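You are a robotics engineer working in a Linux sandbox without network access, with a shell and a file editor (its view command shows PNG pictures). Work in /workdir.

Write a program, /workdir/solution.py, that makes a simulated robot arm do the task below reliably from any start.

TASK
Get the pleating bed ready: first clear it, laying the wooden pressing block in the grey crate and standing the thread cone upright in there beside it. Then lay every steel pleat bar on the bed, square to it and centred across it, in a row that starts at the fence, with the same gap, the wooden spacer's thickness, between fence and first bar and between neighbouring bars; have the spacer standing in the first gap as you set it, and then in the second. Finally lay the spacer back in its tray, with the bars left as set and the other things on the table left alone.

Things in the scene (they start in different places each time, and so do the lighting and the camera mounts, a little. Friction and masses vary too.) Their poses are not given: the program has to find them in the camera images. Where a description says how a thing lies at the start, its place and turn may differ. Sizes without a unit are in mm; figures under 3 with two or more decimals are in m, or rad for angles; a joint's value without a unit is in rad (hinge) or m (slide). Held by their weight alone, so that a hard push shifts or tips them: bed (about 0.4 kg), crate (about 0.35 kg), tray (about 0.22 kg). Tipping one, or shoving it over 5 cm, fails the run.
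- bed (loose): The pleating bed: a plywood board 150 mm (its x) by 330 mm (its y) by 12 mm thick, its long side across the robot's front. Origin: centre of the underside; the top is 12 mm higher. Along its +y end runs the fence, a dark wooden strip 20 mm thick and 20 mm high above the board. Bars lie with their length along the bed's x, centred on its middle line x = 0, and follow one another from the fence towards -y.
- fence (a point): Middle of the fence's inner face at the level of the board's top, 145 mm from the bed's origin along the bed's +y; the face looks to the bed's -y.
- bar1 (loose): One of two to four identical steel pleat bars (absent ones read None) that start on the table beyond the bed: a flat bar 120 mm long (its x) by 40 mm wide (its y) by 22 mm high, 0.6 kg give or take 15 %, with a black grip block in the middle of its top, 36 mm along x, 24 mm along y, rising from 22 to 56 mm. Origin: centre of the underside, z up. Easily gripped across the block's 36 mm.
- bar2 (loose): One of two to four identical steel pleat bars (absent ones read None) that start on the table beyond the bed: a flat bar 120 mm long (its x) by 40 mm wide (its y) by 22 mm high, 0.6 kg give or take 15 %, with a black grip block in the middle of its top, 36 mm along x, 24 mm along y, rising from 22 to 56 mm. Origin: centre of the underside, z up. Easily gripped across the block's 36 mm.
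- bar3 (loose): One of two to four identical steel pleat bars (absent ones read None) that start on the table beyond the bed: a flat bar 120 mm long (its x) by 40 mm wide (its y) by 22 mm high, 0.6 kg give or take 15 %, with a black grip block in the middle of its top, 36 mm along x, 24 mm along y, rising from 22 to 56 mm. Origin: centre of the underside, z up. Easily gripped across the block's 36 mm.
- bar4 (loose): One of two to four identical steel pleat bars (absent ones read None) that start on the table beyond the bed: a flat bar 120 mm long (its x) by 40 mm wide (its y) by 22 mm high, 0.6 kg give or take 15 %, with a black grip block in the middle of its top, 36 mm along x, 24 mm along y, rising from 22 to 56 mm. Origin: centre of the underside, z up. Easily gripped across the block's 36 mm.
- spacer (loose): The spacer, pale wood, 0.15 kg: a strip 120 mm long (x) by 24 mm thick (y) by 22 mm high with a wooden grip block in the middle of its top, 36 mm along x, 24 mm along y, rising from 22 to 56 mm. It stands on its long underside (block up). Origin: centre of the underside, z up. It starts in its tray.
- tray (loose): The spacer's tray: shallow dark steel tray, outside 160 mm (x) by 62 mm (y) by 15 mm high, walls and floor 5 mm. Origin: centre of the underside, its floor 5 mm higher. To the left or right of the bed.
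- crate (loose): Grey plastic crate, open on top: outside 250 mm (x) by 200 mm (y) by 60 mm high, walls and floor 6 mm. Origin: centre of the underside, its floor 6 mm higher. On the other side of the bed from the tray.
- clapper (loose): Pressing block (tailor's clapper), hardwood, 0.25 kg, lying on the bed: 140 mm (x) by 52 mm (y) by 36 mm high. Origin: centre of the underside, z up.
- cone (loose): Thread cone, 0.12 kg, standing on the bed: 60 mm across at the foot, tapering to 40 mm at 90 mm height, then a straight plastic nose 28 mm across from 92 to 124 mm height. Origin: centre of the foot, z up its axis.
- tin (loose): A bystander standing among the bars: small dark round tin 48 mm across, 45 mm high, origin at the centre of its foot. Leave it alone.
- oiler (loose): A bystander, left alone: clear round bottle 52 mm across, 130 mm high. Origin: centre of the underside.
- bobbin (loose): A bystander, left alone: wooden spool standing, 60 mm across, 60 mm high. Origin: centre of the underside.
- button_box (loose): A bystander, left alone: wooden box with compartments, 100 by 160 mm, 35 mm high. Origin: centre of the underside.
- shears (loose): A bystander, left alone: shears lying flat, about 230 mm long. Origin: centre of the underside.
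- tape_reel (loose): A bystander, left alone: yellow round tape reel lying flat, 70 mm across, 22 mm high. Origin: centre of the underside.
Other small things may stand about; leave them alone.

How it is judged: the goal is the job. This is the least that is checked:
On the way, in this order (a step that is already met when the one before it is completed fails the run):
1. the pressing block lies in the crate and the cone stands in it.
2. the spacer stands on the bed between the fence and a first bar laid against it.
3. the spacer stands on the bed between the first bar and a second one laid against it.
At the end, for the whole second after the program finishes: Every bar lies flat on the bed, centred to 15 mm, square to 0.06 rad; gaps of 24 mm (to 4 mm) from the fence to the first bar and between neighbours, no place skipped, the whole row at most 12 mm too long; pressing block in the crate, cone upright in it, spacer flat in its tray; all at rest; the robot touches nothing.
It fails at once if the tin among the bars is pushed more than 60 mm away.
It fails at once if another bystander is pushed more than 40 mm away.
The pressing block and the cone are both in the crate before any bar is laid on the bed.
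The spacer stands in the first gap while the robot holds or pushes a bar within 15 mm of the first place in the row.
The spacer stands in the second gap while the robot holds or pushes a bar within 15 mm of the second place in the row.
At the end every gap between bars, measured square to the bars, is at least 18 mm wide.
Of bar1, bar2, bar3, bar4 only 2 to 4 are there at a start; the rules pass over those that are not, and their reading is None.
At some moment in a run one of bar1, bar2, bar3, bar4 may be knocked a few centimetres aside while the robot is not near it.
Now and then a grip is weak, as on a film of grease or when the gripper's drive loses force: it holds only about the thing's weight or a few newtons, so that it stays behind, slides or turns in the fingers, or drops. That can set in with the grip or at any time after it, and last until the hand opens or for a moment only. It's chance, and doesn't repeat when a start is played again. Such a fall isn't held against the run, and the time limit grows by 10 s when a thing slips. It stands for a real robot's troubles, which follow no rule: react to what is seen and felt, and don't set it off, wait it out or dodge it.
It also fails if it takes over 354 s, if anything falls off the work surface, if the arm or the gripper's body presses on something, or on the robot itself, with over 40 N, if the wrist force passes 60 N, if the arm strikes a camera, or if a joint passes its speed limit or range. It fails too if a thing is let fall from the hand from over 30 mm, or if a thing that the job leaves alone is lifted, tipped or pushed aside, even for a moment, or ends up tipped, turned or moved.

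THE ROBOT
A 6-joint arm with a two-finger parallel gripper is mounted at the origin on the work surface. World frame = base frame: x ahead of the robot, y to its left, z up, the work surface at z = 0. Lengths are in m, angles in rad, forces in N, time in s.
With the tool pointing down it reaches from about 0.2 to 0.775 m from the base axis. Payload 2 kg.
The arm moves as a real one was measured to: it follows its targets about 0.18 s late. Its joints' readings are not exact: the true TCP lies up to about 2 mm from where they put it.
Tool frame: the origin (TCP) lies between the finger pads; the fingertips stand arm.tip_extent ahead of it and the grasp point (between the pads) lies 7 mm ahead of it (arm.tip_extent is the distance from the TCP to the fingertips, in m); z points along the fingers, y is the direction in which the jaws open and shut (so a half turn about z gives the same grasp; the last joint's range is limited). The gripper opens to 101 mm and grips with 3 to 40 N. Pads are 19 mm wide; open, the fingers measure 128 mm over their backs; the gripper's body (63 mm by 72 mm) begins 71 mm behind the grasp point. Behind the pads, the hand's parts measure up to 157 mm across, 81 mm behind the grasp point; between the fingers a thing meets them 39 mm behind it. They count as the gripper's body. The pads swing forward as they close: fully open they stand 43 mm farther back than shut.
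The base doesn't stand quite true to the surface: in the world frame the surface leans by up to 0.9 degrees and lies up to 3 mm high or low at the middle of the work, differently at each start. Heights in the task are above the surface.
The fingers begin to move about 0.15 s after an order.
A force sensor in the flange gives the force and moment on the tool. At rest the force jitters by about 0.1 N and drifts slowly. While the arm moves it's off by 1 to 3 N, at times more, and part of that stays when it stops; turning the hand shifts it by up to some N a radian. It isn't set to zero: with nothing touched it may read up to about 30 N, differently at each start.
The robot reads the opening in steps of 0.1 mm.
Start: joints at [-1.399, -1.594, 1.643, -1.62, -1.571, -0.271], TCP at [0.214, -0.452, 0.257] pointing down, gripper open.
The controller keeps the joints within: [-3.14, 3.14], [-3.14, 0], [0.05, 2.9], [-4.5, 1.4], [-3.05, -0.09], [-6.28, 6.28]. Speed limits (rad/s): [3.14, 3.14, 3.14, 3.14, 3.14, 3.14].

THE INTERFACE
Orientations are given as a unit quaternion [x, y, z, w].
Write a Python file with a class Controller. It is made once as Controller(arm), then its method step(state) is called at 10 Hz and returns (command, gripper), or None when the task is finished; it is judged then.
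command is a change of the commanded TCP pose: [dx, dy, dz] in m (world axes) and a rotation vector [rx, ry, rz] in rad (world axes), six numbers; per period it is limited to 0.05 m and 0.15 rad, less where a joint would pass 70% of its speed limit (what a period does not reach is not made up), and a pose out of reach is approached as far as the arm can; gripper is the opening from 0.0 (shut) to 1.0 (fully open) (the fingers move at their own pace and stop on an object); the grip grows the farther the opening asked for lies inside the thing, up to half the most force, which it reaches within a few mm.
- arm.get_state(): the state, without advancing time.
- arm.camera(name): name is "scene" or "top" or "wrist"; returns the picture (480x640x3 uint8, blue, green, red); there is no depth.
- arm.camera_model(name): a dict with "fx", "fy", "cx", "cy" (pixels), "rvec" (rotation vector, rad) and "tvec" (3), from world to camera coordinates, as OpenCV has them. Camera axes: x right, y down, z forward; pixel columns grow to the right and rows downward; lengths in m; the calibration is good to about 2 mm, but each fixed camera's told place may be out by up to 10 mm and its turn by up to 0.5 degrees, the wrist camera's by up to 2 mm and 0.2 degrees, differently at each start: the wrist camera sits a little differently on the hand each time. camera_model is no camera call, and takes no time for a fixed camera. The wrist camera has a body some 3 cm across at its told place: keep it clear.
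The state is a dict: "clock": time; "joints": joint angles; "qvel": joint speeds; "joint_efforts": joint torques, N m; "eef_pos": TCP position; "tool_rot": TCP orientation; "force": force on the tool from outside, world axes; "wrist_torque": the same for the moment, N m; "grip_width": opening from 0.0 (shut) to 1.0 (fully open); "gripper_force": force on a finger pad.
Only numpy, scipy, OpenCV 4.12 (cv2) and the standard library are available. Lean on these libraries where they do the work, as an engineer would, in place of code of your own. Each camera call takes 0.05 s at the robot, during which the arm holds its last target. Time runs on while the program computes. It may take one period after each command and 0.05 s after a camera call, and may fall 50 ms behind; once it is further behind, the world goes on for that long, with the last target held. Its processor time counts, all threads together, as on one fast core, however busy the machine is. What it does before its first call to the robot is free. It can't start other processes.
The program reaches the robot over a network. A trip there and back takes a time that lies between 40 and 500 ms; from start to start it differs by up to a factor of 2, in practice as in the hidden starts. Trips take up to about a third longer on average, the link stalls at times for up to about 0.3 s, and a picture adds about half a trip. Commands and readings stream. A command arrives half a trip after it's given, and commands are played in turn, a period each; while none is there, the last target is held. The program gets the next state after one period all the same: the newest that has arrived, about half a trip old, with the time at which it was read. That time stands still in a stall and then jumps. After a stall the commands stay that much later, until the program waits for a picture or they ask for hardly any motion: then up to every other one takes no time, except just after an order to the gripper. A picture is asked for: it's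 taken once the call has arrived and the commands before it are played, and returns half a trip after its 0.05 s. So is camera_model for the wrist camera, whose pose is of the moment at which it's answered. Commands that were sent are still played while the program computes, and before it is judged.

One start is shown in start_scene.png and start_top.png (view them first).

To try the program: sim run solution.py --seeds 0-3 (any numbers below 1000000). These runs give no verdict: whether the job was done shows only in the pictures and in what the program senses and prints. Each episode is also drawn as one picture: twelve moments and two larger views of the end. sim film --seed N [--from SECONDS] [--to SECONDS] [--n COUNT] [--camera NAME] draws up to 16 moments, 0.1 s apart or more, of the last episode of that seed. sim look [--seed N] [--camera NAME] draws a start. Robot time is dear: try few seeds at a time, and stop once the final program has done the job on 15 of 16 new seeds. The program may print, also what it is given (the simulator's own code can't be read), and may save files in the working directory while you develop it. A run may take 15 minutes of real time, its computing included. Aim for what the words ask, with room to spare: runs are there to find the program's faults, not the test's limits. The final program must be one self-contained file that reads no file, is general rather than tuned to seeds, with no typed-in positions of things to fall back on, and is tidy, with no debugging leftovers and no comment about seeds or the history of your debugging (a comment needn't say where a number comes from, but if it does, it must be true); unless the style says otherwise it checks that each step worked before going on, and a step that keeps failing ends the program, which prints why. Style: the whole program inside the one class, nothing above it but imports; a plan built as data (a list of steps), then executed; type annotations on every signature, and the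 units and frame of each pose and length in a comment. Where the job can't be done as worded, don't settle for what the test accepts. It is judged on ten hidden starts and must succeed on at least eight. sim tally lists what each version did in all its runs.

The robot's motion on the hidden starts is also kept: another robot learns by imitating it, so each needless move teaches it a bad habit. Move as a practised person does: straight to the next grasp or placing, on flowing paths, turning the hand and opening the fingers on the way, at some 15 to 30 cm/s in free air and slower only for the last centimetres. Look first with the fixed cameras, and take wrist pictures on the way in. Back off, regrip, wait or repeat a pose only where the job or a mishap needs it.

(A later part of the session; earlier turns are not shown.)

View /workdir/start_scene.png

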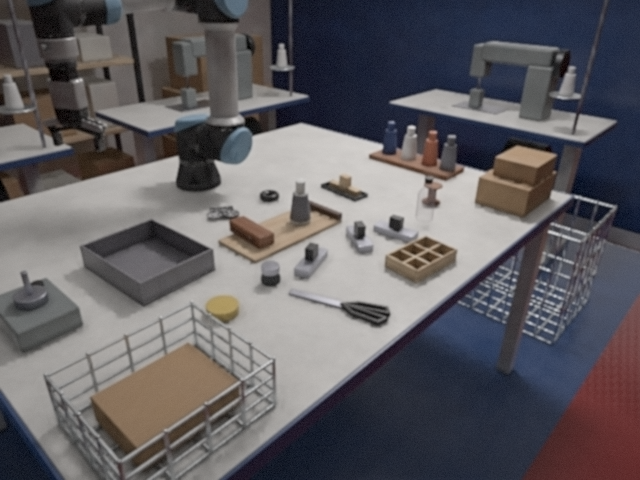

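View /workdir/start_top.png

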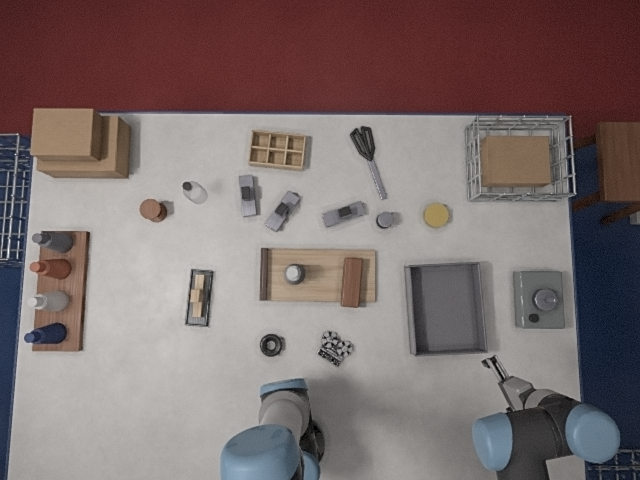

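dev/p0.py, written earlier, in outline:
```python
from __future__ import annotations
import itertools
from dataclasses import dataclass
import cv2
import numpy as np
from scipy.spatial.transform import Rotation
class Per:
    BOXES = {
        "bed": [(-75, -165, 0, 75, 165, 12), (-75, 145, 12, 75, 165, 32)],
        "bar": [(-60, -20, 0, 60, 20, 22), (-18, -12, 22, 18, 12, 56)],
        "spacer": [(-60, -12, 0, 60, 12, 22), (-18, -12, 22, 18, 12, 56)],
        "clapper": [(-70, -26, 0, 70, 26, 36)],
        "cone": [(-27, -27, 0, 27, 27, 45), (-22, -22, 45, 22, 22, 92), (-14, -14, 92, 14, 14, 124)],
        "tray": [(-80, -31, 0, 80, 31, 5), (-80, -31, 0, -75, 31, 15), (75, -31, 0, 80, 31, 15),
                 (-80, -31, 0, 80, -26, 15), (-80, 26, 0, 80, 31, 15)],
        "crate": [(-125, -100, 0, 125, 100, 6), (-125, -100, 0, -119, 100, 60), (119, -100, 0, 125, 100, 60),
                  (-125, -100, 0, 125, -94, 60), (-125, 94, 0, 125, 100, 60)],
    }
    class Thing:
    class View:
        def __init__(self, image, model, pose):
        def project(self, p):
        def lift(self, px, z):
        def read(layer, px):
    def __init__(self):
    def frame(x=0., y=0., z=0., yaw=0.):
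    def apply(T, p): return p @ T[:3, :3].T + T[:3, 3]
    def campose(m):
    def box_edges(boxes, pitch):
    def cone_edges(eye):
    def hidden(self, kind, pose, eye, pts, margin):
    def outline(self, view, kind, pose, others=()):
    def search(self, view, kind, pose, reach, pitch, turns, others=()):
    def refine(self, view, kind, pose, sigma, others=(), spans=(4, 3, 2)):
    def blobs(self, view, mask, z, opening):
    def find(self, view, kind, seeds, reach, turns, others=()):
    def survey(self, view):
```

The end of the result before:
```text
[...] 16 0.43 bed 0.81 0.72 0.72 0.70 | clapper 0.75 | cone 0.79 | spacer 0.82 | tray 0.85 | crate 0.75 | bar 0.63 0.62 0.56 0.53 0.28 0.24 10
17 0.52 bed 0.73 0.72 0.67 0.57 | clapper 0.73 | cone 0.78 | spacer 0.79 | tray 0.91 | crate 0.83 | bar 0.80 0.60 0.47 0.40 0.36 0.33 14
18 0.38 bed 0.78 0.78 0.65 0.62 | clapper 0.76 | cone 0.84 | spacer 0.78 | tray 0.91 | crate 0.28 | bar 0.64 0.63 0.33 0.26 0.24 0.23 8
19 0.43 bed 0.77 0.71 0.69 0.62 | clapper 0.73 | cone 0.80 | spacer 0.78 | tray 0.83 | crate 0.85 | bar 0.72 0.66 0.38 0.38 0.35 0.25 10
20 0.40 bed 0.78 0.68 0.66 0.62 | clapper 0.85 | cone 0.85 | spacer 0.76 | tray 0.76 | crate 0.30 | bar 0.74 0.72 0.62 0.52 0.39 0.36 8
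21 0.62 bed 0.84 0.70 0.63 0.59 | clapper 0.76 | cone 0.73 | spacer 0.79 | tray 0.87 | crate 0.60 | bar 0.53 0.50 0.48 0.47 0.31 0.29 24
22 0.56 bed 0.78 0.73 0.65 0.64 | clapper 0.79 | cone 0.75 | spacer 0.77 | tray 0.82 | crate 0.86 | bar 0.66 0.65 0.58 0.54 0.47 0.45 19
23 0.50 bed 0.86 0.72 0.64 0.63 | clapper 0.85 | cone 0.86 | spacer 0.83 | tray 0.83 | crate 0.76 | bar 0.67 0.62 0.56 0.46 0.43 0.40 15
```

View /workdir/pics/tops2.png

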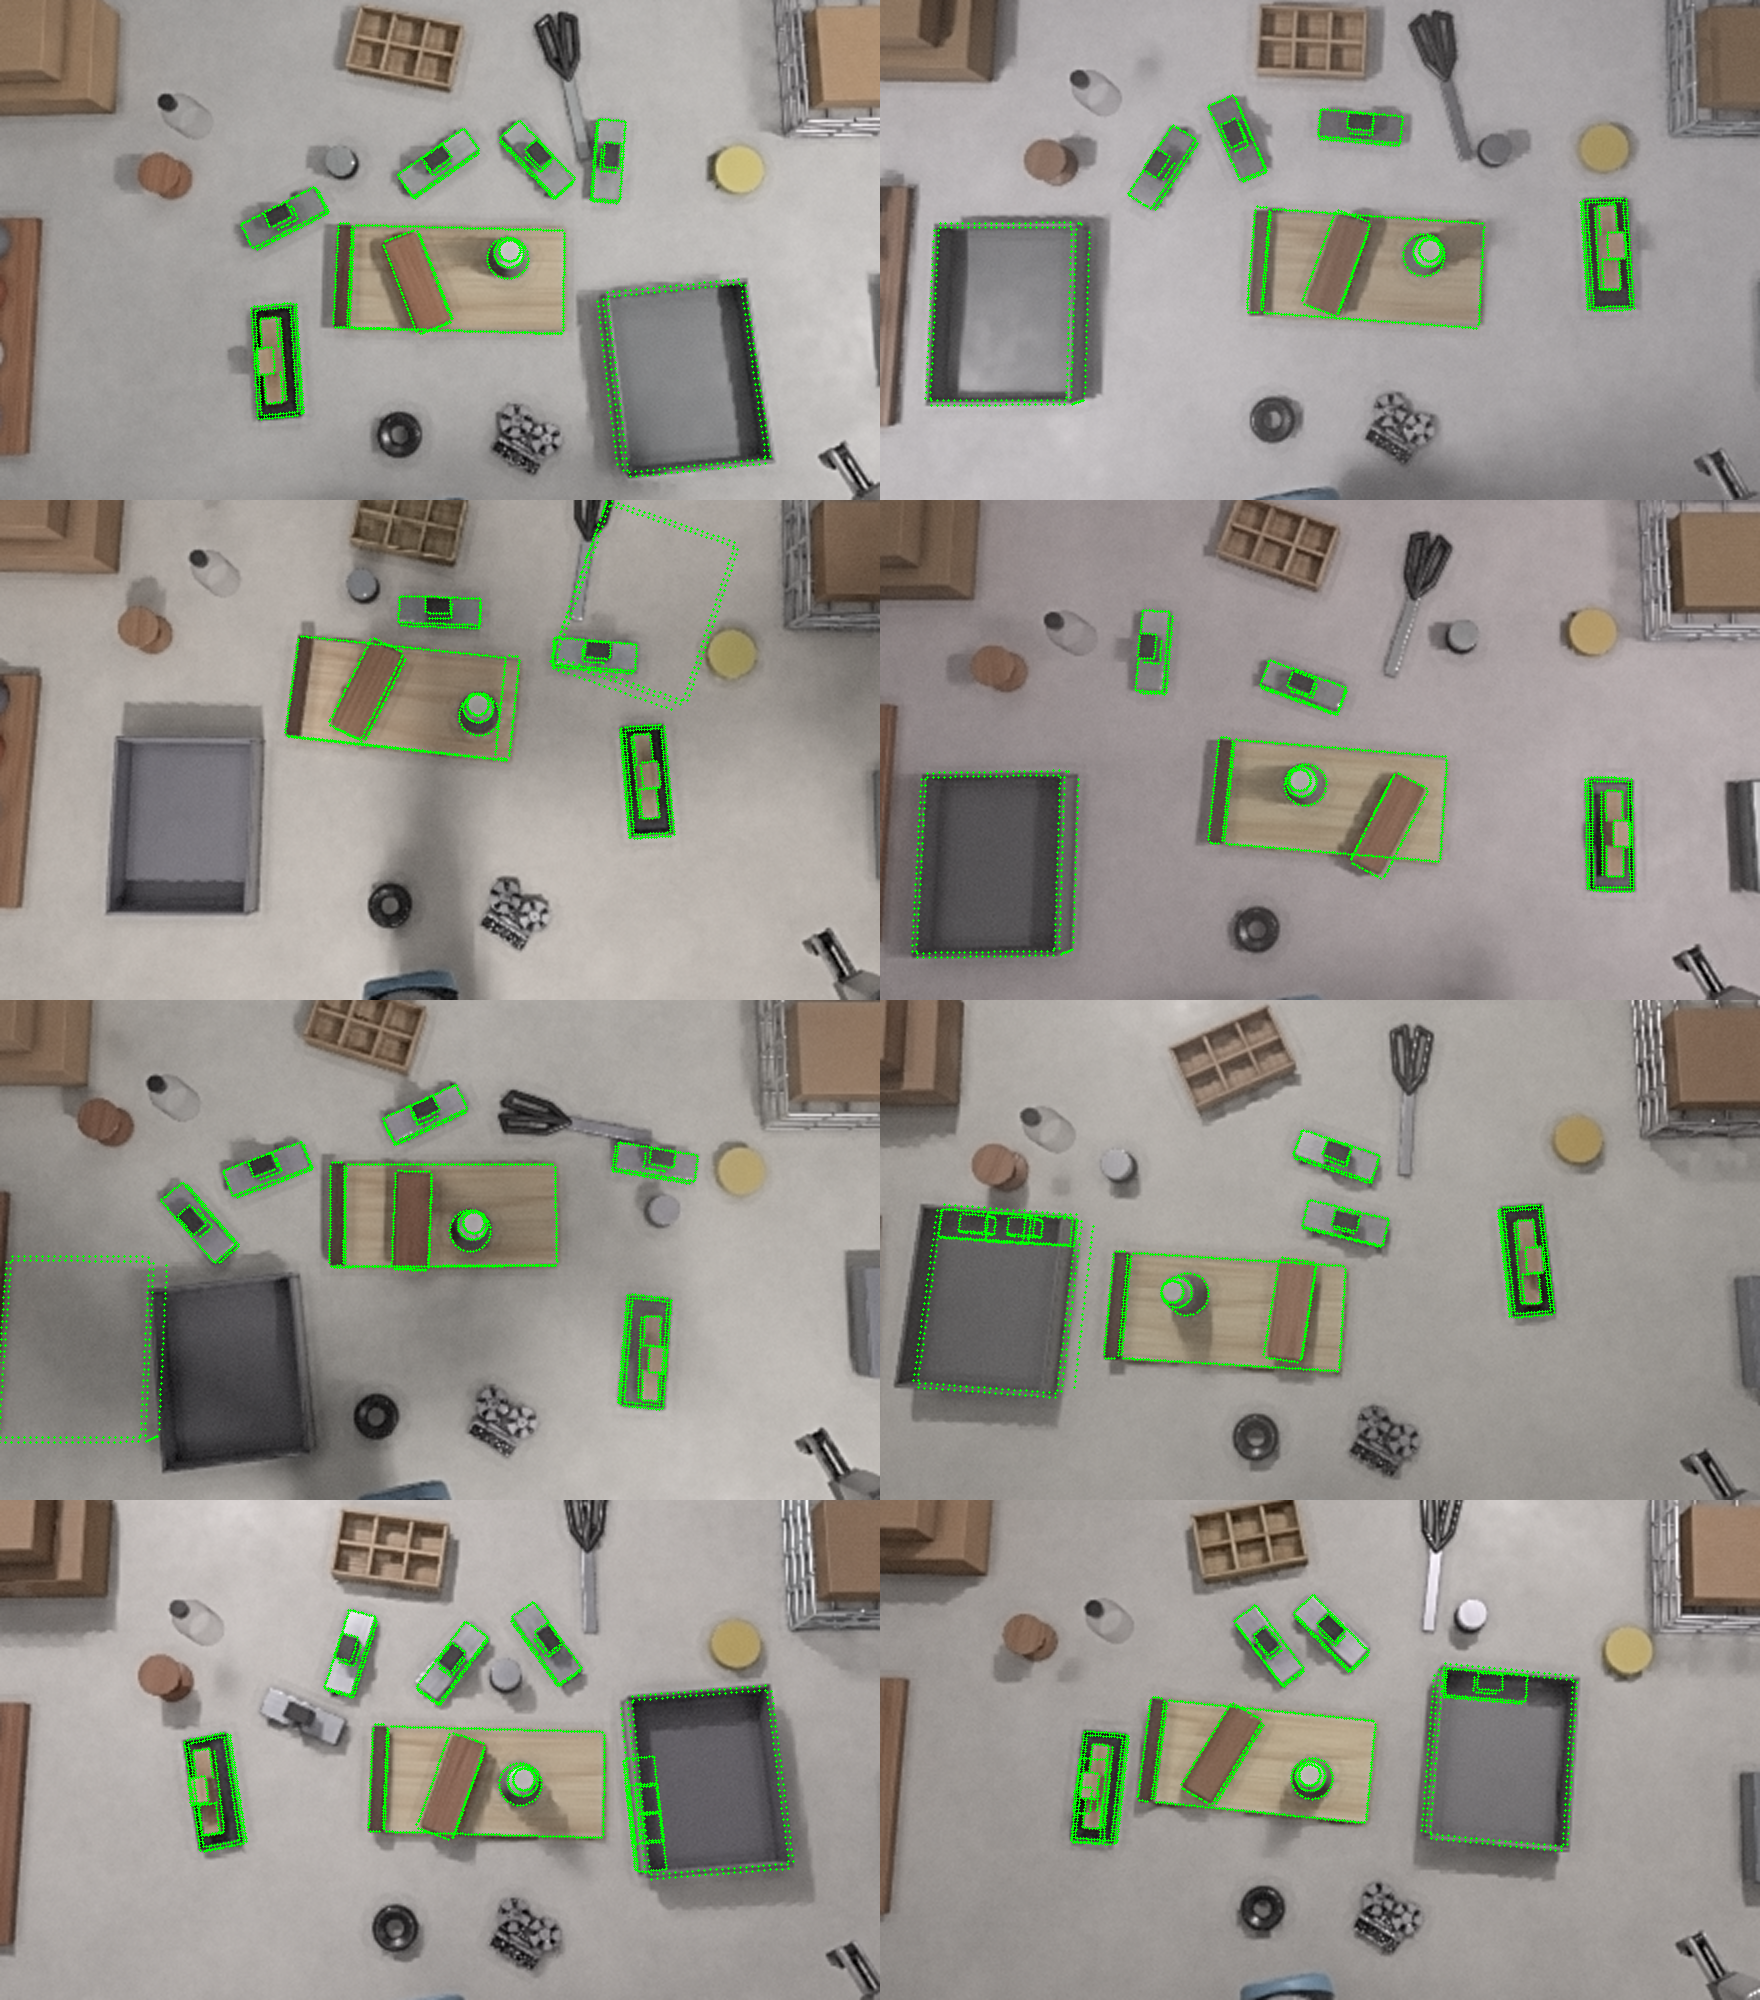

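```bash
cd /workdir; cat > dev/m0.py <<'E'

import pickle
class Controller(Per):
    def __init__(self, arm):
        super().__init__(); self.arm=arm; self.g=self.run(); self.log=[]; self.pics=[]; self.grip=1.
    def step(self,s):
        self.s=s
        r=next(self.g,None)
        self.log.append((s,self.cmd.copy(),self.grip))
        if r is None: pickle.dump((self.log,self.pics),open('/workdir/data/m0.pkl','wb'))
        return r
    def tool(self,s):
        T=np.eye(4);T[:3,:3]=Rotation.from_quat(s['tool_rot']).as_matrix();T[:3,3]=s['eef_pos'];return T
    def to(self,T):
        d=np.r_[T[:3,3]-self.cmd[:3,3],Rotation.from_matrix(T[:3,:3]@self.cmd[:3,:3].T).as_rotvec()]; self.cmd=T.copy()
        yield d,self.grip
    def move(self,T,v=.2):
        A=self.cmd.copy(); rv=Rotation.from_matrix(T[:3,:3]@A[:3,:3].T).as_rotvec()
        n=int(max(np.linalg.norm(T[:3,3]-A[:3,3])/v,np.linalg.norm(rv)/.8)*10)+4
        for i in range(1,n+1):
            u=i/n;u=u*u*(3-2*u);B=np.eye(4);B[:3,3]=A[:3,3]*(1-u)+T[:3,3]*u;B[:3,:3]=Rotation.from_rotvec(rv*u).as_matrix()@A[:3,:3]
            yield from self.to(B)
    def wait(self,n):
        for _ in range(n): yield from self.to(self.cmd)
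    def pic(self,name,t=None,others=()):
        yield from self.wait(5)
        im=self.arm.camera('wrist');s=self.arm.get_state();m=self.arm.camera_model('wrist')
        v=self.View(im,m,self.campose(m)); v.free[400:]=0
        if t:
            T,sc=self.search(v,t.kind,t.pose,.024,.003,np.linspace(-.06,.06,5),others)
            T,q,sd=self.refine(v,t.kind,T,[.01,.01,.006,.003,.003,.1],others,(8,5,3,2))
            print(name,'sc %.2f q %.2f'%(sc,q),((T-t.pose)[:3,3]*1e3).round(1),(sd*1e3).round(2)); t.pose=T
        self.pics.append((name,im,m,s,t and (t.kind,t.pose.copy())))
    def down(self,T,z,yaw=None,ref=np.pi/2):
        if yaw is None:
            yaw=np.arctan2(T[1,0],T[0,0])+np.pi/2; yaw=ref+(yaw-ref+np.pi/2)%np.pi-np.pi/2
        return self.frame(T[0,3],T[1,3],T[2,3]+z,yaw)@np.diag([1,-1,-1,1.])
    def touch(self):
        yield from self.wait(3); f0=self.s['force'][2]
        for i in range(50):
            yield from self.to(self.frame(z=-.0004)@self.cmd)
            if self.s['force'][2]-f0>4: break
        yield from self.wait(6)
    def run(self):
        self.cmd=self.tool(self.s)
        m=self.arm.camera_model('top');R=self.survey(self.View(self.arm.camera('top'),m,self.campose(m)))
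        bed,cone,cl,sp,cr,bar=[R[k][0] for k in('bed','cone','clapper','spacer','crate','bar')]
        yield from self.move(self.down(cone.pose,.19,0)); yield from self.pic('cone',cone); yield from self.pic('bed',bed,[cone,cl])
        self.grip=.6
        yield from self.move(self.down(cl.pose,.17,0)); yield from self.pic('clapper',cl,[cone])
        for t,y in ((sp,.128),(bar,None)):
            self.grip=.6
            yield from self.move(self.down(t.pose,.17));yield from self.move(self.down(t.pose,.11)); yield from self.pic(t.kind,t)
            yield from self.move(self.down(t.pose,.047),.1); yield from self.pic(t.kind+' low',t)
            self.grip=.2; yield from self.wait(8); rel=np.linalg.inv(self.cmd)@t.pose
            yield from self.move(self.frame(z=.08)@self.cmd)
            if y: yield from self.move(self.down(bed.pose@self.frame(y=y),.13)); yield from self.move(self.down(bed.pose@self.frame(y=y),.047+.012+.025))
            t.pose=self.cmd@rel; yield from self.pic(t.kind+' held',t)
            if y: yield from self.pic('bed',bed,[t,cl])
            z=bed.pose[2,3]+.012 if y else t.pose[2,3]-.08
            yield from self.move(self.frame(z=z+.006-t.pose[2,3])@self.cmd,.08); yield from self.touch()
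            print('touch',z,(self.tool(self.s)@rel)[2,3])
            self.grip=.6; yield from self.wait(8); yield from self.move(self.frame(z=.13)@self.cmd)
        for g in (1,.8,.52,.28,0):
            self.grip=g; yield from self.wait(4); yield from self.pic('g%g'%g)
E
cat dev/p0.py dev/m0.py > dev/run.py; sim run dev/run.py --seeds 4
cat > dev/v0.py <<'E'
import sys,pickle; sys.path.insert(0,'dev')
from p0 import *
P=Per(); log,pics=pickle.load(open('data/m0.pkl','rb')); ims=[]
for name,im,m,s,t in pics:
    v=P.View(im,m,P.campose(m)); im=im.copy()
    if t: P.draw(im,v,*t,1)
    cv2.putText(im,name+' %.1f'%(s['grip_width']*101),(5,20),0,.7,(0,0,255),2); ims.append(im)
cv2.imwrite('pics/a.jpg',np.vstack([np.hstack([ims[j] for j in r]) for r in ((0,2,3),(4,5,6),(7,8,9))]))
cv2.imwrite('pics/b.jpg',np.vstack([np.hstack([ims[j][180:] for j in r]) for r in ((10,11),(12,13),(14,1))]))
E
python3 dev/v0.py
```

View /workdir/pics/a.jpg

View /workdir/pics/b.jpg

```text
seed 4: ran (42.83 s, 0.52 s of it while the program computed)
  peaks (forces smoothed over 0.04 s; joint_speed as a share of its limit): {'wrist_N': 19.6, 'joint_speed': 0.19}
  printed:
    cone sc 0.53 q 0.58 [ 5.2 -2.6  0.2] [  0.89   0.41   2.36   2.81   2.93 100.  ]
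    bed sc 0.58 q 0.67 [ 3.3 -0.3 -0.7] [0.26 0.35 0.82 2.9  2.94 2.18]
    clapper sc 0.50 q 0.79 [ 3.8 -2.5 -4.3] [0.95 0.24 1.74 3.   2.99 5.12]
    spacer sc 0.52 q 0.79 [ 4.8 -2.8  0.1] [0.34 0.61 1.46 2.95 2.92 5.8 ]
    spacer low sc 0.43 q 0.69 [ 0.2 -0.9 -0.9] [0.2  0.4  0.79 2.97 2.78 6.14]
    spacer held sc 0.43 q 0.72 [ 0.3 -0.3 -0.4] [0.21 0.45 0.97 2.81 2.86 5.04]
    bed sc 0.45 q 0.66 [0.1 0.6 0.9] [0.7  0.36 1.12 2.97 2.98 4.17]
    touch 0.012223594403388383 0.011129988909880241
    bar sc 0.43 q 0.73 [ 6.6 -0.4 -2. ] [0.33 0.43 1.26 2.97 2.91 5.69]
    bar low sc 0.36 q 0.72 [-0.2 -0.3  0.4] [0.2  0.32 0.73 2.91 2.77 4.64]
    bar held sc 0.36 q 0.77 [0.3 0.4 0.1] [0.22 0.29 0.71 2.84 2.77 4.88]
    touch -0.0015111567607431348 -0.0015622417576900832
seed 4 drawn, picture: /workdir/pics/film_27_4.png
1 run
```

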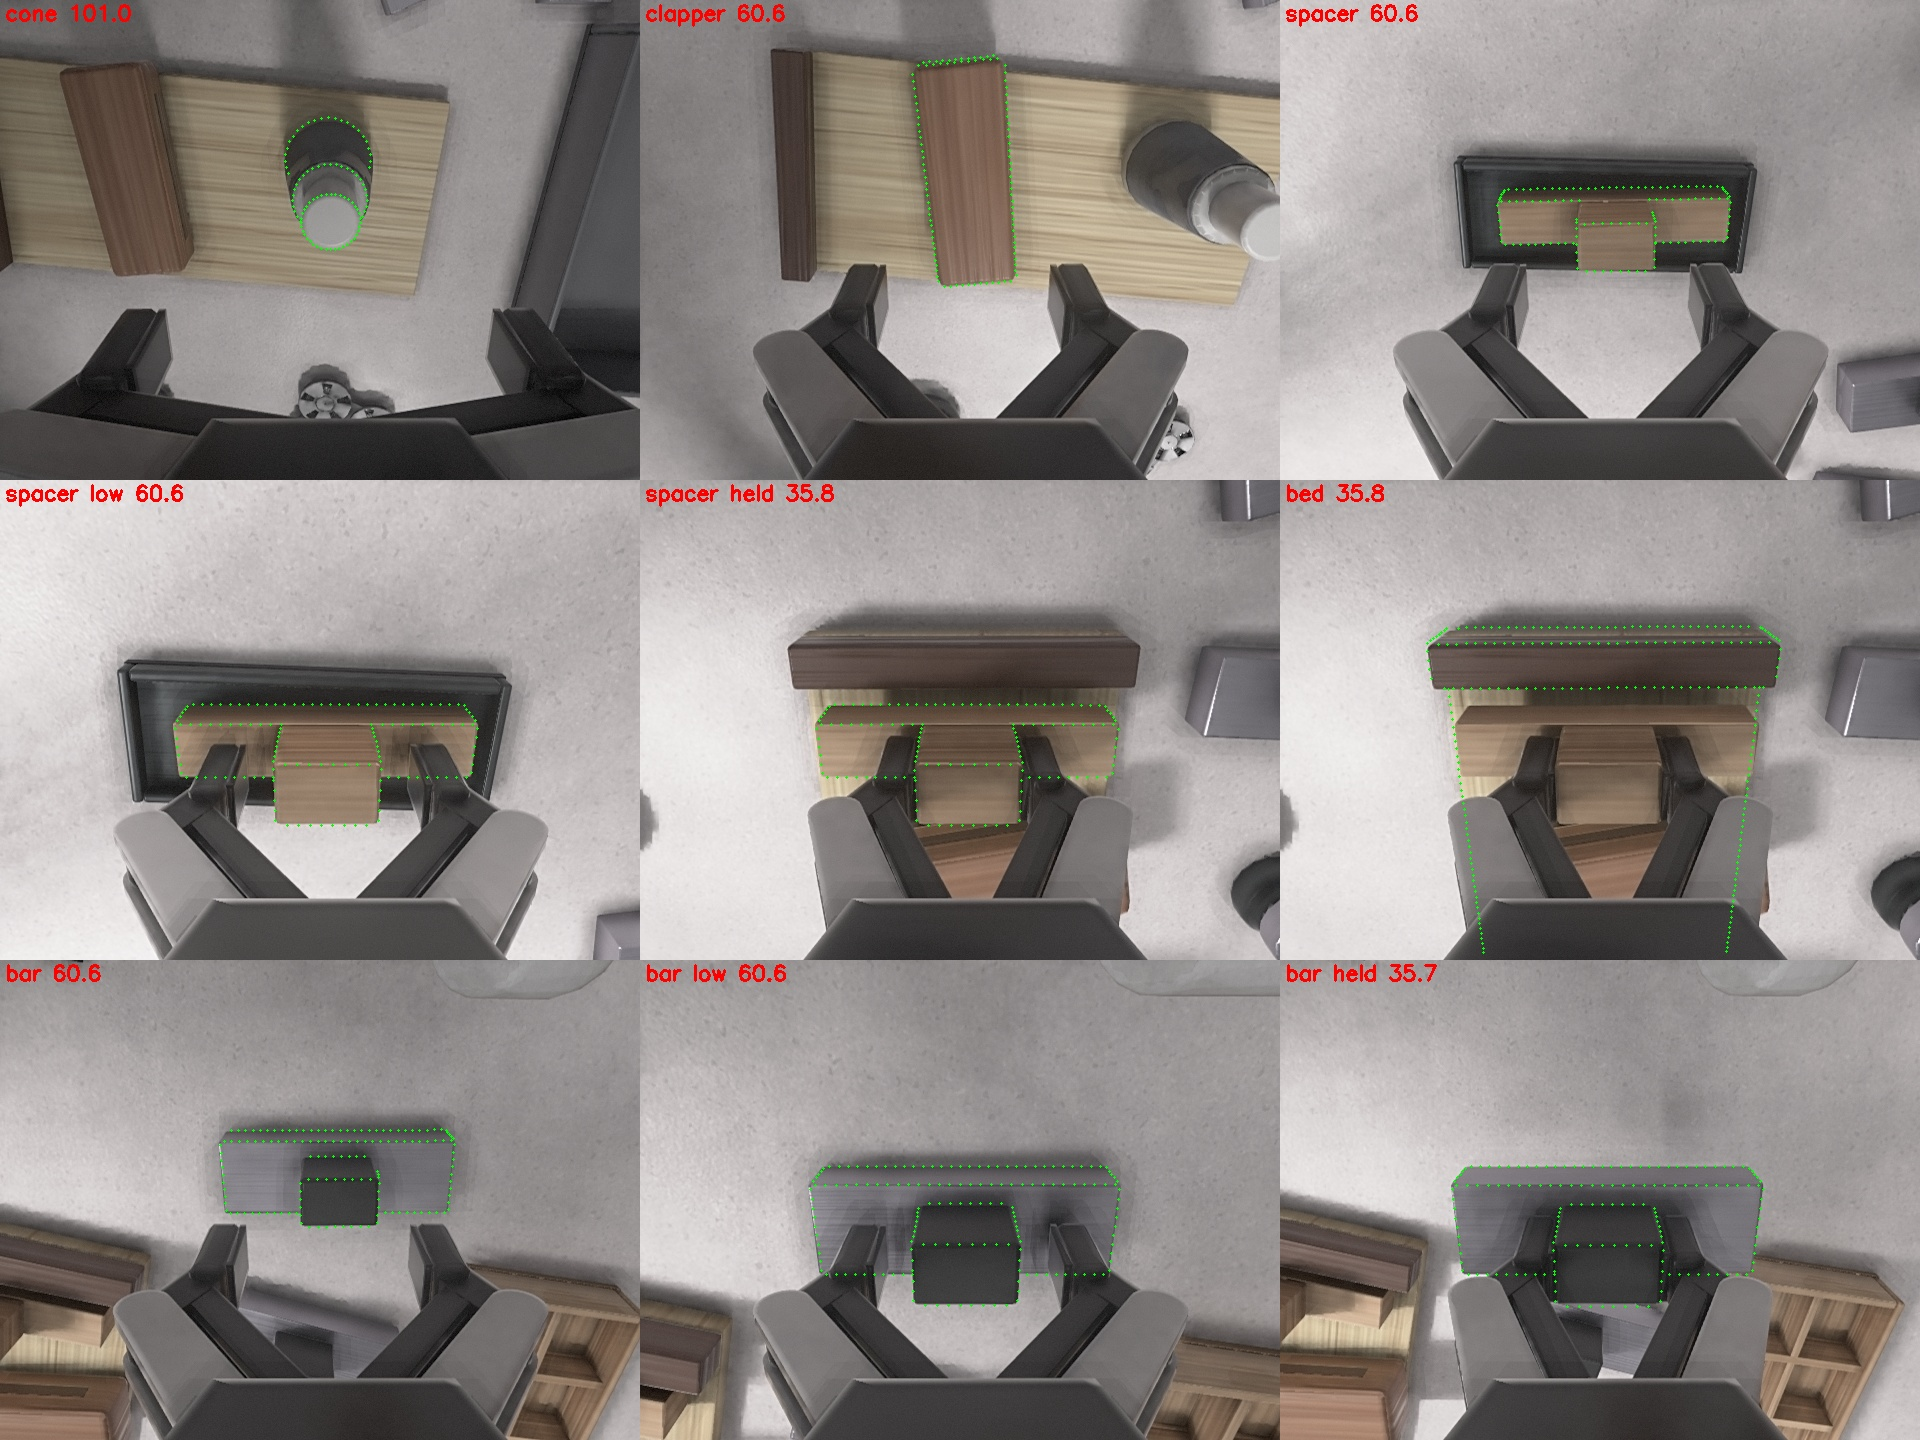

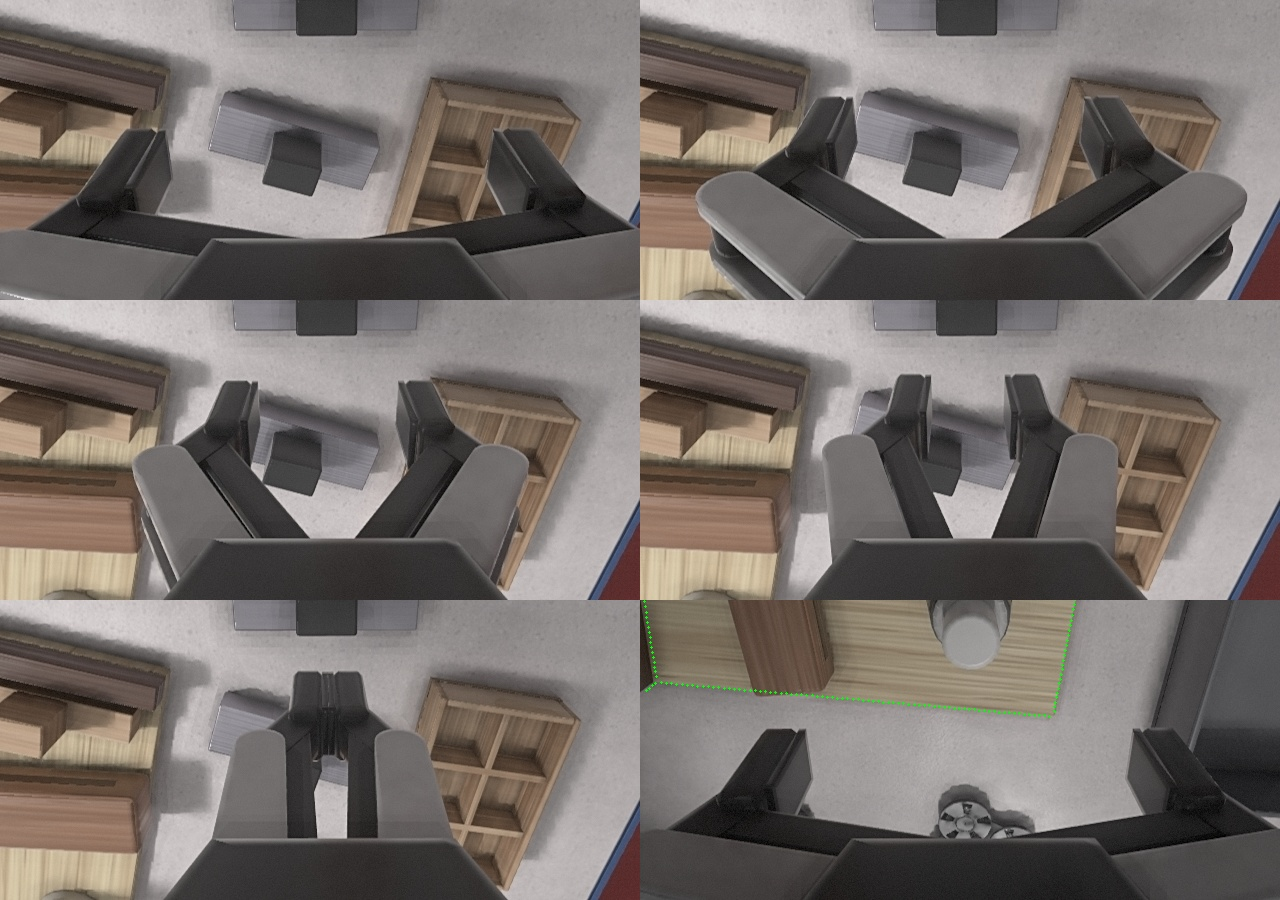

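```bash
cd /workdir; cat > dev/l0.py <<'E'
import pickle,numpy as np
np.set_printoptions(precision=2,suppress=True,linewidth=200)
log,pics=pickle.load(open('data/m0.pkl','rb'))
for i,(s,c,g) in enumerate(log):
    if g==.2 or log[i-7][2]==.2: print('%.2f'%s['clock'],'z %.1f'%(c[2,3]*1e3),(s['eef_pos']-c[:3,3])*1e3,s['force'],'%.1f %.1f'%(s['grip_width']*101,s['gripper_force']),g)
# finger tip depth from image rows
for w,row in ((101,309),(80.8,277),(60.6,265),(52.5,261),(36,257),(28,254),(0,252)):
    a=np.arctan((row-240)/489.8)+np.arcsin(.3868); print(w,(87.5-7)/np.tan(a)-152.4)
E
python3 dev/l0.py
```

```text
12.01 z 52.1 [-0.02 -0.    0.07] [ 0.73  2.57 -2.04] 60.6 0.0 0.2
12.39 z 52.1 [-0. -0.  0.] [ 0.68  2.65 -2.07] 60.6 0.0 0.2
12.49 z 52.1 [-0. -0.  0.] [ 0.68  2.7  -2.13] 60.6 0.0 0.2
12.59 z 52.1 [ 0.   -0.    0.01] [ 0.81  2.7  -2.13] 54.5 0.0 0.2
12.69 z 52.1 [-0.   -0.   -0.01] [ 0.75  2.67 -2.15] 41.7 0.0 0.2
12.79 z 52.1 [0.12 0.06 0.17] [ 1.21  2.71 -0.07] 35.8 19.1 0.2
12.89 z 52.1 [0.13 0.05 0.17] [ 0.98  2.89 -0.17] 35.8 19.2 0.2
12.99 z 52.1 [0.13 0.05 0.17] [ 1.05  2.78 -0.03] 35.8 19.2 0.2
13.08 z 55.5 [ 0.13  0.05 -3.27] [ 0.86  2.82 -0.18] 35.8 19.2 0.2
13.19 z 64.6 [  0.13   0.05 -12.33] [ 0.73  2.57 -0.13] 35.8 19.2 0.2
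13.29 z 77.4 [ -0.03  -0.02 -24.99] [ 0.61  2.98 -4.13] 35.8 18.9 0.2
13.39 z 92.1 [ -0.21  -0.1  -37.54] [ 0.35  3.2  -4.29] 35.8 18.9 0.2
13.49 z 106.8 [ -0.21  -0.1  -45.99] [ 0.19  2.49 -4.35] 35.8 18.9 0.2
13.59 z 119.6 [ -0.09  -0.05 -48.61] [ 0.02  3.08 -4.37] 35.8 18.9 0.2
13.69 z 128.6 [  0.03   0.01 -44.78] [ 0.22  3.24 -4.02] 35.8 18.9 0.2
13.79 z 132.1 [  0.13   0.06 -34.26] [ 0.17  2.01 -4.09] 35.8 18.9 0.2
13.89 z 132.0 [ -0.28   2.88 -21.03] [ 0.69  2.86 -3.75] 35.8 18.9 0.2
13.99 z 131.9 [ -1.56  10.76 -10.35] [ 0.61  2.74 -3.1 ] 35.8 18.9 0.2
14.09 z 131.8 [-3.59 22.66 -3.8 ] [ 0.8   3.11 -3.34] 35.8 18.9 0.2
14.19 z 131.6 [-5.95 36.32 -0.98] [ 0.43  3.36 -3.74] 35.8 18.9 0.2
14.29 z 131.3 [-8.14 49.18  0.01] [-0.24  2.9  -4.51] 35.8 18.9 0.2
14.39 z 131.1 [-9.86 59.96  0.49] [ 0.21  3.27 -3.96] 35.8 18.9 0.2
14.49 z 130.8 [-11.11  68.15   0.7 ] [-0.45  2.43 -2.71] 35.8 18.9 0.2
14.59 z 130.5 [-11.9   73.61   0.82] [-0.23  2.44 -3.19] 35.8 18.9 0.2
14.69 z 130.3 [-12.23  76.27   0.88] [-0.35  3.   -4.1 ] 35.8 18.9 0.2
14.79 z 130.0 [-12.13  76.15   0.9 ] [ 0.29  2.2  -3.97] 35.8 18.9 0.2
14.89 z 129.8 [-11.6   73.22   0.86] [ 0.68  2.42 -5.26] 35.8 18.9 0.2
14.99 z 129.6 [-10.64  67.49   0.78] [-0.52  2.87 -3.8 ] 35.8 18.9 0.2
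15.09 z 129.4 [-9.27 58.95  0.67] [-0.19  1.36 -4.85] 35.8 18.9 0.2
15.19 z 129.3 [-7.46 47.6   0.51] [ 0.85  2.11 -4.33] 35.8 18.9 0.2
15.29 z 129.3 [-5.22 33.42  0.32] [ 0.27  2.04 -3.08] 35.8 18.9 0.2
15.39 z 125.9 [-3.01 19.49  3.56] [ 0.8   1.21 -3.55] 35.8 18.9 0.2
15.49 z 117.4 [-1.48  9.37 11.92] [ 0.44  1.85 -3.9 ] 35.8 18.9 0.2
15.59 z 106.3 [-0.56  3.58 22.64] [ 0.4   1.88 -3.27] 35.8 18.9 0.2
15.69 z 95.2 [-0.18  1.2  31.36] [-0.43  2.03 -2.59] 35.8 18.9 0.2
15.79 z 86.7 [ 0.05  0.39 34.04] [-0.11  1.86 -2.56] 35.8 18.9 0.2
15.89 z 83.3 [ 0.09  0.13 28.48] [ 0.55  1.49 -3.3 ] 35.8 18.9 0.2
15.99 z 83.3 [ 0.04  0.04 18.32] [ 0.09  1.73 -4.14] 35.8 18.9 0.2
16.09 z 83.3 [-0.08  0.01  9.29] [ 0.24  1.61 -4.74] 35.8 18.9 0.2
16.19 z 83.3 [-0.18 -0.    3.56] [-0.53  1.97 -4.32] 35.8 18.9 0.2
16.29 z 83.3 [-0.17 -0.    1.1 ] [-0.52  1.35 -4.19] 35.8 18.9 0.2
16.39 z 83.3 [-0.14 -0.01  0.26] [ 0.02  1.59 -3.65] 35.8 18.9 0.2
16.49 z 83.3 [-0.12  0.   -0.  ] [-0.01  1.49 -3.38] 35.8 18.9 0.2
16.88 z 83.3 [-0.11  0.   -0.12] [ 0.24  1.67 -3.47] 35.8 18.9 0.2
16.98 z 83.3 [-0.1   0.   -0.12] [ 0.2   1.75 -3.5 ] 35.8 18.9 0.2
17.07 z 83.3 [-0.1   0.   -0.12] [ 0.02  1.7  -3.31] 35.8 18.9 0.2
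17.18 z 83.3 [-0.1   0.   -0.12] [-0.02  1.81 -3.43] 35.8 18.9 0.2
17.27 z 82.1 [-0.1   0.    1.12] [-0.02  1.59 -3.3 ] 35.8 18.9 0.2
17.67 z 79.0 [-0.1   0.    4.23] [ 0.29  2.02 -3.53] 35.8 18.9 0.2
17.77 z 74.9 [-0.09  0.    8.16] [ 0.31  1.83 -3.38] 35.8 18.9 0.2
17.87 z 70.9 [-0.05 -0.   11.37] [ 0.11  2.02 -3.07] 35.8 18.9 0.2
17.97 z 67.8 [-0.04 -0.   12.33] [ 0.24  2.08 -2.99] 35.8 18.9 0.2
18.07 z 66.5 [-0.06 -0.   10.31] [ 0.34  1.96 -3.19] 35.8 18.9 0.2
18.17 z 66.5 [-0.09  0.    6.61] [ 0.84  1.8  -3.58] 35.8 18.9 0.2
18.27 z 66.5 [-0.13 -0.01  3.32] [ 0.3   1.46 -4.13] 35.8 18.9 0.2
18.37 z 66.5 [-0.15 -0.    1.21] [ 0.83  1.46 -4.07] 35.8 18.9 0.2
18.47 z 66.1 [-0.14 -0.01  0.72] [ 0.52  1.94 -3.65] 35.8 18.9 0.2
18.57 z 65.7 [-0.12  0.    0.83] [ 0.43  1.57 -3.58] 35.8 18.9 0.2
18.67 z 65.3 [-0.11  0.    1.09] [ 0.35  1.94 -3.47] 35.8 18.9 0.2
18.77 z 64.9 [-0.1   0.    1.25] [ 0.28  1.88 -3.34] 35.8 18.9 0.2
18.87 z 64.5 [-0.1  0.   1.3] [ 0.28  1.76 -3.3 ] 35.8 18.9 0.2
18.97 z 64.1 [-0.11  0.    1.32] [ 0.4   1.8  -3.32] 35.8 18.9 0.2
19.07 z 63.7 [-0.1   0.    1.32] [ 0.31  1.89 -3.3 ] 35.8 18.9 0.2
19.17 z 63.3 [-0.11  0.    1.32] [ 0.33  1.88 -3.58] 35.8 18.9 0.2
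19.27 z 62.9 [-0.11  0.    1.32] [ 0.29  1.66 -3.59] 35.8 18.9 0.2
19.37 z 62.5 [-0.11  0.    1.32] [ 0.36  1.88 -3.48] 35.8 18.9 0.2
19.47 z 62.1 [-0.11  0.    1.33] [ 0.21  1.94 -3.44] 35.8 18.9 0.2
19.57 z 61.7 [-0.11  0.    1.32] [ 0.29  2.2  -3.34] 35.8 18.9 0.2
19.67 z 61.3 [-0.11  0.    1.33] [ 0.45  2.24 -3.26] 35.8 18.9 0.2
19.77 z 60.9 [-0.11  0.    1.32] [ 0.01  2.55 -3.34] 35.8 18.9 0.2
19.87 z 60.5 [-0.11  0.    1.32] [ 0.19  2.2  -3.34] 35.8 18.9 0.2
19.97 z 60.1 [-0.11  0.    1.32] [ 0.01  2.62 -3.3 ] 35.8 18.9 0.2
20.07 z 59.7 [-0.11  0.    1.32] [ 0.24  2.25 -3.47] 35.8 18.9 0.2
20.17 z 59.3 [-0.11  0.    1.33] [ 0.44  2.45 -3.42] 35.8 18.9 0.2
20.27 z 58.9 [-0.11  0.    1.33] [ 0.56  2.31 -3.51] 35.8 18.9 0.2
20.37 z 58.5 [-0.11  0.    1.33] [ 0.39  2.16 -3.6 ] 35.8 18.9 0.2
20.47 z 58.1 [-0.11  0.    1.33] [ 0.44  2.64 -3.21] 35.8 18.9 0.2
20.57 z 58.1 [-0.05  0.02  1.04] [-1.12  2.48  2.69] 35.8 19.5 0.2
20.67 z 58.1 [0.1  0.03 0.97] [-3.1   2.55  9.26] 35.8 20.3 0.2
20.77 z 58.1 [0.25 0.03 0.93] [-4.71  2.27 14.15] 35.8 21.0 0.2
20.87 z 58.1 [0.32 0.03 0.91] [-4.93  2.04 16.16] 35.8 21.2 0.2
20.97 z 58.1 [0.35 0.03 0.91] [-5.35  2.05 16.64] 35.8 21.3 0.2
21.07 z 58.1 [0.35 0.03 0.91] [-5.49  2.22 16.72] 35.8 21.4 0.2
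21.17 z 58.1 [0.35 0.03 0.91] [-5.78  2.23 17.  ] 35.8 21.4 0.6
21.27 z 58.1 [0.35 0.03 0.91] [-5.74  2.47 16.94] 35.8 21.4 0.6
21.37 z 58.1 [0.35 0.03 0.9 ] [-5.69  2.35 16.78] 35.8 21.4 0.6
21.47 z 58.1 [0.13 0.02 0.36] [ 0.27  2.2  -1.79] 41.9 0.0 0.6
21.57 z 58.1 [-0.   -0.    0.04] [ 0.02  2.43 -1.62] 54.5 0.0 0.6
21.67 z 58.1 [ 0.   -0.    0.01] [ 0.01  2.36 -1.73] 60.6 0.0 0.6
21.77 z 58.1 [ 0. -0.  0.] [ 0.21  2.52 -1.81] 60.6 0.0 0.6
27.36 z 45.0 [-0.02 -0.01  0.07] [ 0.36  3.31 -1.29] 60.6 0.0 0.2
27.75 z 45.0 [ 0. -0. -0.] [ 0.42  3.43 -1.3 ] 60.6 0.0 0.2
27.85 z 45.0 [ 0. -0. -0.] [ 0.47  3.14 -1.47] 60.6 0.0 0.2
27.95 z 45.0 [ 0.   -0.    0.01] [ 0.47  3.3  -1.54] 54.5 0.0 0.2
28.05 z 45.0 [ 0. -0. -0.] [ 0.37  3.37 -1.72] 41.7 0.0 0.2
28.15 z 45.0 [0.04 0.01 0.15] [ 0.29  3.62 -0.4 ] 35.7 19.8 0.2
28.25 z 45.0 [0.04 0.01 0.16] [0.56 3.31 0.02] 35.7 19.9 0.2
28.35 z 45.0 [0.04 0.01 0.16] [0.54 3.42 0.2 ] 35.7 19.9 0.2
28.45 z 49.4 [ 0.04  0.01 -4.28] [0.58 3.42 0.19] 35.7 19.9 0.2
28.55 z 60.8 [  0.04   0.01 -15.7 ] [0.52 3.2  0.18] 35.7 19.9 0.2
28.65 z 76.5 [ -0.1   -0.02 -31.16] [ 0.57  3.28 -6.91] 35.7 19.5 0.2
28.75 z 93.5 [ -0.66  -0.11 -46.02] [ 0.57  3.15 -9.54] 35.7 19.8 0.2
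28.85 z 109.1 [ -0.63  -0.1  -53.86] [  0.01   3.07 -10.36] 35.7 19.8 0.2
28.95 z 120.5 [ -0.46  -0.08 -52.76] [-0.4   3.86 -8.89] 35.7 19.8 0.2
29.05 z 125.0 [ -0.26  -0.04 -41.94] [ 0.25  3.32 -8.47] 35.7 19.8 0.2
29.15 z 125.0 [ -0.12  -0.01 -26.51] [ 0.08  3.84 -8.7 ] 35.7 19.8 0.2
29.25 z 125.0 [ -0.06  -0.01 -13.61] [-0.79  2.56 -8.88] 35.7 19.8 0.2
29.35 z 125.0 [-0.11 -0.01 -5.64] [-0.68  2.89 -7.95] 35.7 19.8 0.2
29.45 z 125.0 [-0.24 -0.03 -2.36] [ 0.07  3.43 -8.47] 35.7 19.8 0.2
29.55 z 125.0 [-0.34 -0.05 -1.31] [-0.26  2.8  -9.03] 35.7 19.8 0.2
29.65 z 123.7 [-0.38 -0.06  0.28] [-0.45  3.24 -9.31] 35.7 19.8 0.2
30.04 z 120.3 [-0.4  -0.06  3.9 ] [-0.45  2.85 -9.52] 35.7 19.8 0.2
30.14 z 115.0 [-0.39 -0.06  9.1 ] [-0.6   2.96 -9.23] 35.7 19.8 0.2
30.24 z 108.3 [-0.35 -0.05 14.96] [ 0.29  3.3  -8.87] 35.7 19.8 0.2
30.34 z 100.5 [-0.33 -0.05 20.28] [-0.22  3.77 -9.15] 35.7 19.8 0.2
30.44 z 92.2 [-0.36 -0.05 24.39] [ 0.64  3.13 -8.58] 35.7 19.8 0.2
30.54 z 83.7 [-0.33 -0.05 27.21] [-0.7   3.28 -8.38] 35.7 19.8 0.2
30.64 z 75.4 [-0.33 -0.05 28.58] [ 0.22  3.74 -8.62] 35.7 19.8 0.2
30.74 z 67.7 [-0.34 -0.06 28.49] [ 0.16  3.51 -7.84] 35.7 19.8 0.2
30.84 z 61.0 [-0.36 -0.06 26.95] [-0.55  3.64 -7.97] 35.7 19.8 0.2
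30.94 z 55.7 [-0.38 -0.06 23.96] [ 0.45  2.66 -8.51] 35.7 19.8 0.2
31.04 z 52.2 [-0.41 -0.07 19.51] [-0.32  3.72 -9.01] 35.7 19.8 0.2
31.14 z 51.0 [-0.45 -0.07 13.61] [ 0.29  3.15 -8.47] 35.7 19.8 0.2
31.24 z 51.0 [-0.49 -0.07  7.63] [ 0.21  2.67 -8.78] 35.7 19.8 0.2
31.34 z 51.0 [-0.51 -0.08  3.25] [ 0.07  2.93 -8.62] 35.7 19.8 0.2
31.43 z 51.0 [-0.55 -0.08  0.84] [-0.27  2.99 -8.76] 35.7 19.8 0.2
31.54 z 50.6 [-0.52 -0.08  0.08] [-0.07  2.66 -8.26] 35.7 19.8 0.2
31.64 z 50.2 [-0.49 -0.07  0.16] [-0.42  2.68 -8.42] 35.7 19.8 0.2
31.74 z 49.8 [-0.48 -0.08  0.42] [-0.36  2.88 -8.34] 35.7 19.8 0.2
31.84 z 49.4 [-0.48 -0.07  0.57] [-0.14  2.54 -8.52] 35.7 19.8 0.2
31.94 z 49.0 [-0.47 -0.07  0.63] [-0.11  2.66 -8.33] 35.7 19.8 0.2
32.04 z 48.6 [-0.48 -0.08  0.64] [-0.21  2.6  -8.19] 35.7 19.8 0.2
32.14 z 48.2 [-0.48 -0.07  0.64] [-0.6   2.72 -8.7 ] 35.7 19.8 0.2
32.24 z 47.8 [-0.48 -0.07  0.65] [-0.57  2.8  -8.57] 35.7 19.8 0.2
32.34 z 47.4 [-0.48 -0.07  0.65] [-0.35  3.17 -8.77] 35.7 19.8 0.2
32.44 z 47.0 [-0.48 -0.08  0.65] [-0.51  3.05 -9.02] 35.7 19.8 0.2
32.54 z 46.6 [-0.48 -0.08  0.66] [-0.4   3.02 -8.82] 35.7 19.8 0.2
32.64 z 46.2 [-0.48 -0.08  0.66] [-0.51  3.16 -8.69] 35.7 19.8 0.2
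32.74 z 45.8 [-0.48 -0.07  0.65] [-0.18  3.31 -8.53] 35.7 19.8 0.2
32.84 z 45.4 [-0.48 -0.08  0.65] [-0.64  3.25 -8.53] 35.7 19.8 0.2
32.94 z 45.0 [-0.48 -0.07  0.65] [-0.55  2.72 -8.53] 35.7 19.8 0.2
33.04 z 44.6 [-0.48 -0.08  0.66] [-1.13  2.77 -5.88] 35.7 20.1 0.2
33.14 z 44.6 [-0.32 -0.04  0.6 ] [-1.16  2.77 -3.04] 35.7 20.3 0.2
33.24 z 44.6 [-0.18 -0.02  0.55] [-1.82  2.8   0.44] 35.7 20.8 0.2
33.34 z 44.6 [-0.06  0.    0.51] [-2.3   2.83  3.34] 35.7 21.1 0.2
33.44 z 44.6 [-0.    0.01  0.5 ] [-2.44  2.69  3.99] 35.7 21.2 0.2
33.54 z 44.6 [0.02 0.01 0.49] [-2.41  2.7   4.36] 35.7 21.3 0.2
33.64 z 44.6 [0.02 0.02 0.5 ] [-2.05  2.5   4.27] 35.7 21.3 0.2
33.74 z 44.6 [0.03 0.01 0.5 ] [-2.56  2.65  4.41] 35.7 21.3 0.6
33.84 z 44.6 [0.02 0.02 0.49] [-2.33  2.71  4.24] 35.7 21.3 0.6
33.94 z 44.6 [0.02 0.01 0.49] [-2.35  2.53  4.26] 35.7 21.3 0.6
34.04 z 44.6 [0.   0.01 0.17] [ 0.02  3.25 -2.27] 41.9 0.0 0.6
34.14 z 44.6 [-0.   -0.    0.02] [ 0.1   3.05 -2.09] 54.5 0.0 0.6
34.24 z 44.6 [ 0.   -0.    0.01] [ 0.33  3.15 -2.3 ] 60.6 0.0 0.6
34.34 z 44.6 [ 0.   -0.    0.01] [ 0.08  3.43 -2.26] 60.6 0.0 0.6
101 -17.221852263405594
80.8 5.076738816758706
60.6 15.035297438725934
52.5 18.589364556907697
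36 22.271249496728444
28 25.120748261218665
0 27.06409546956766
```

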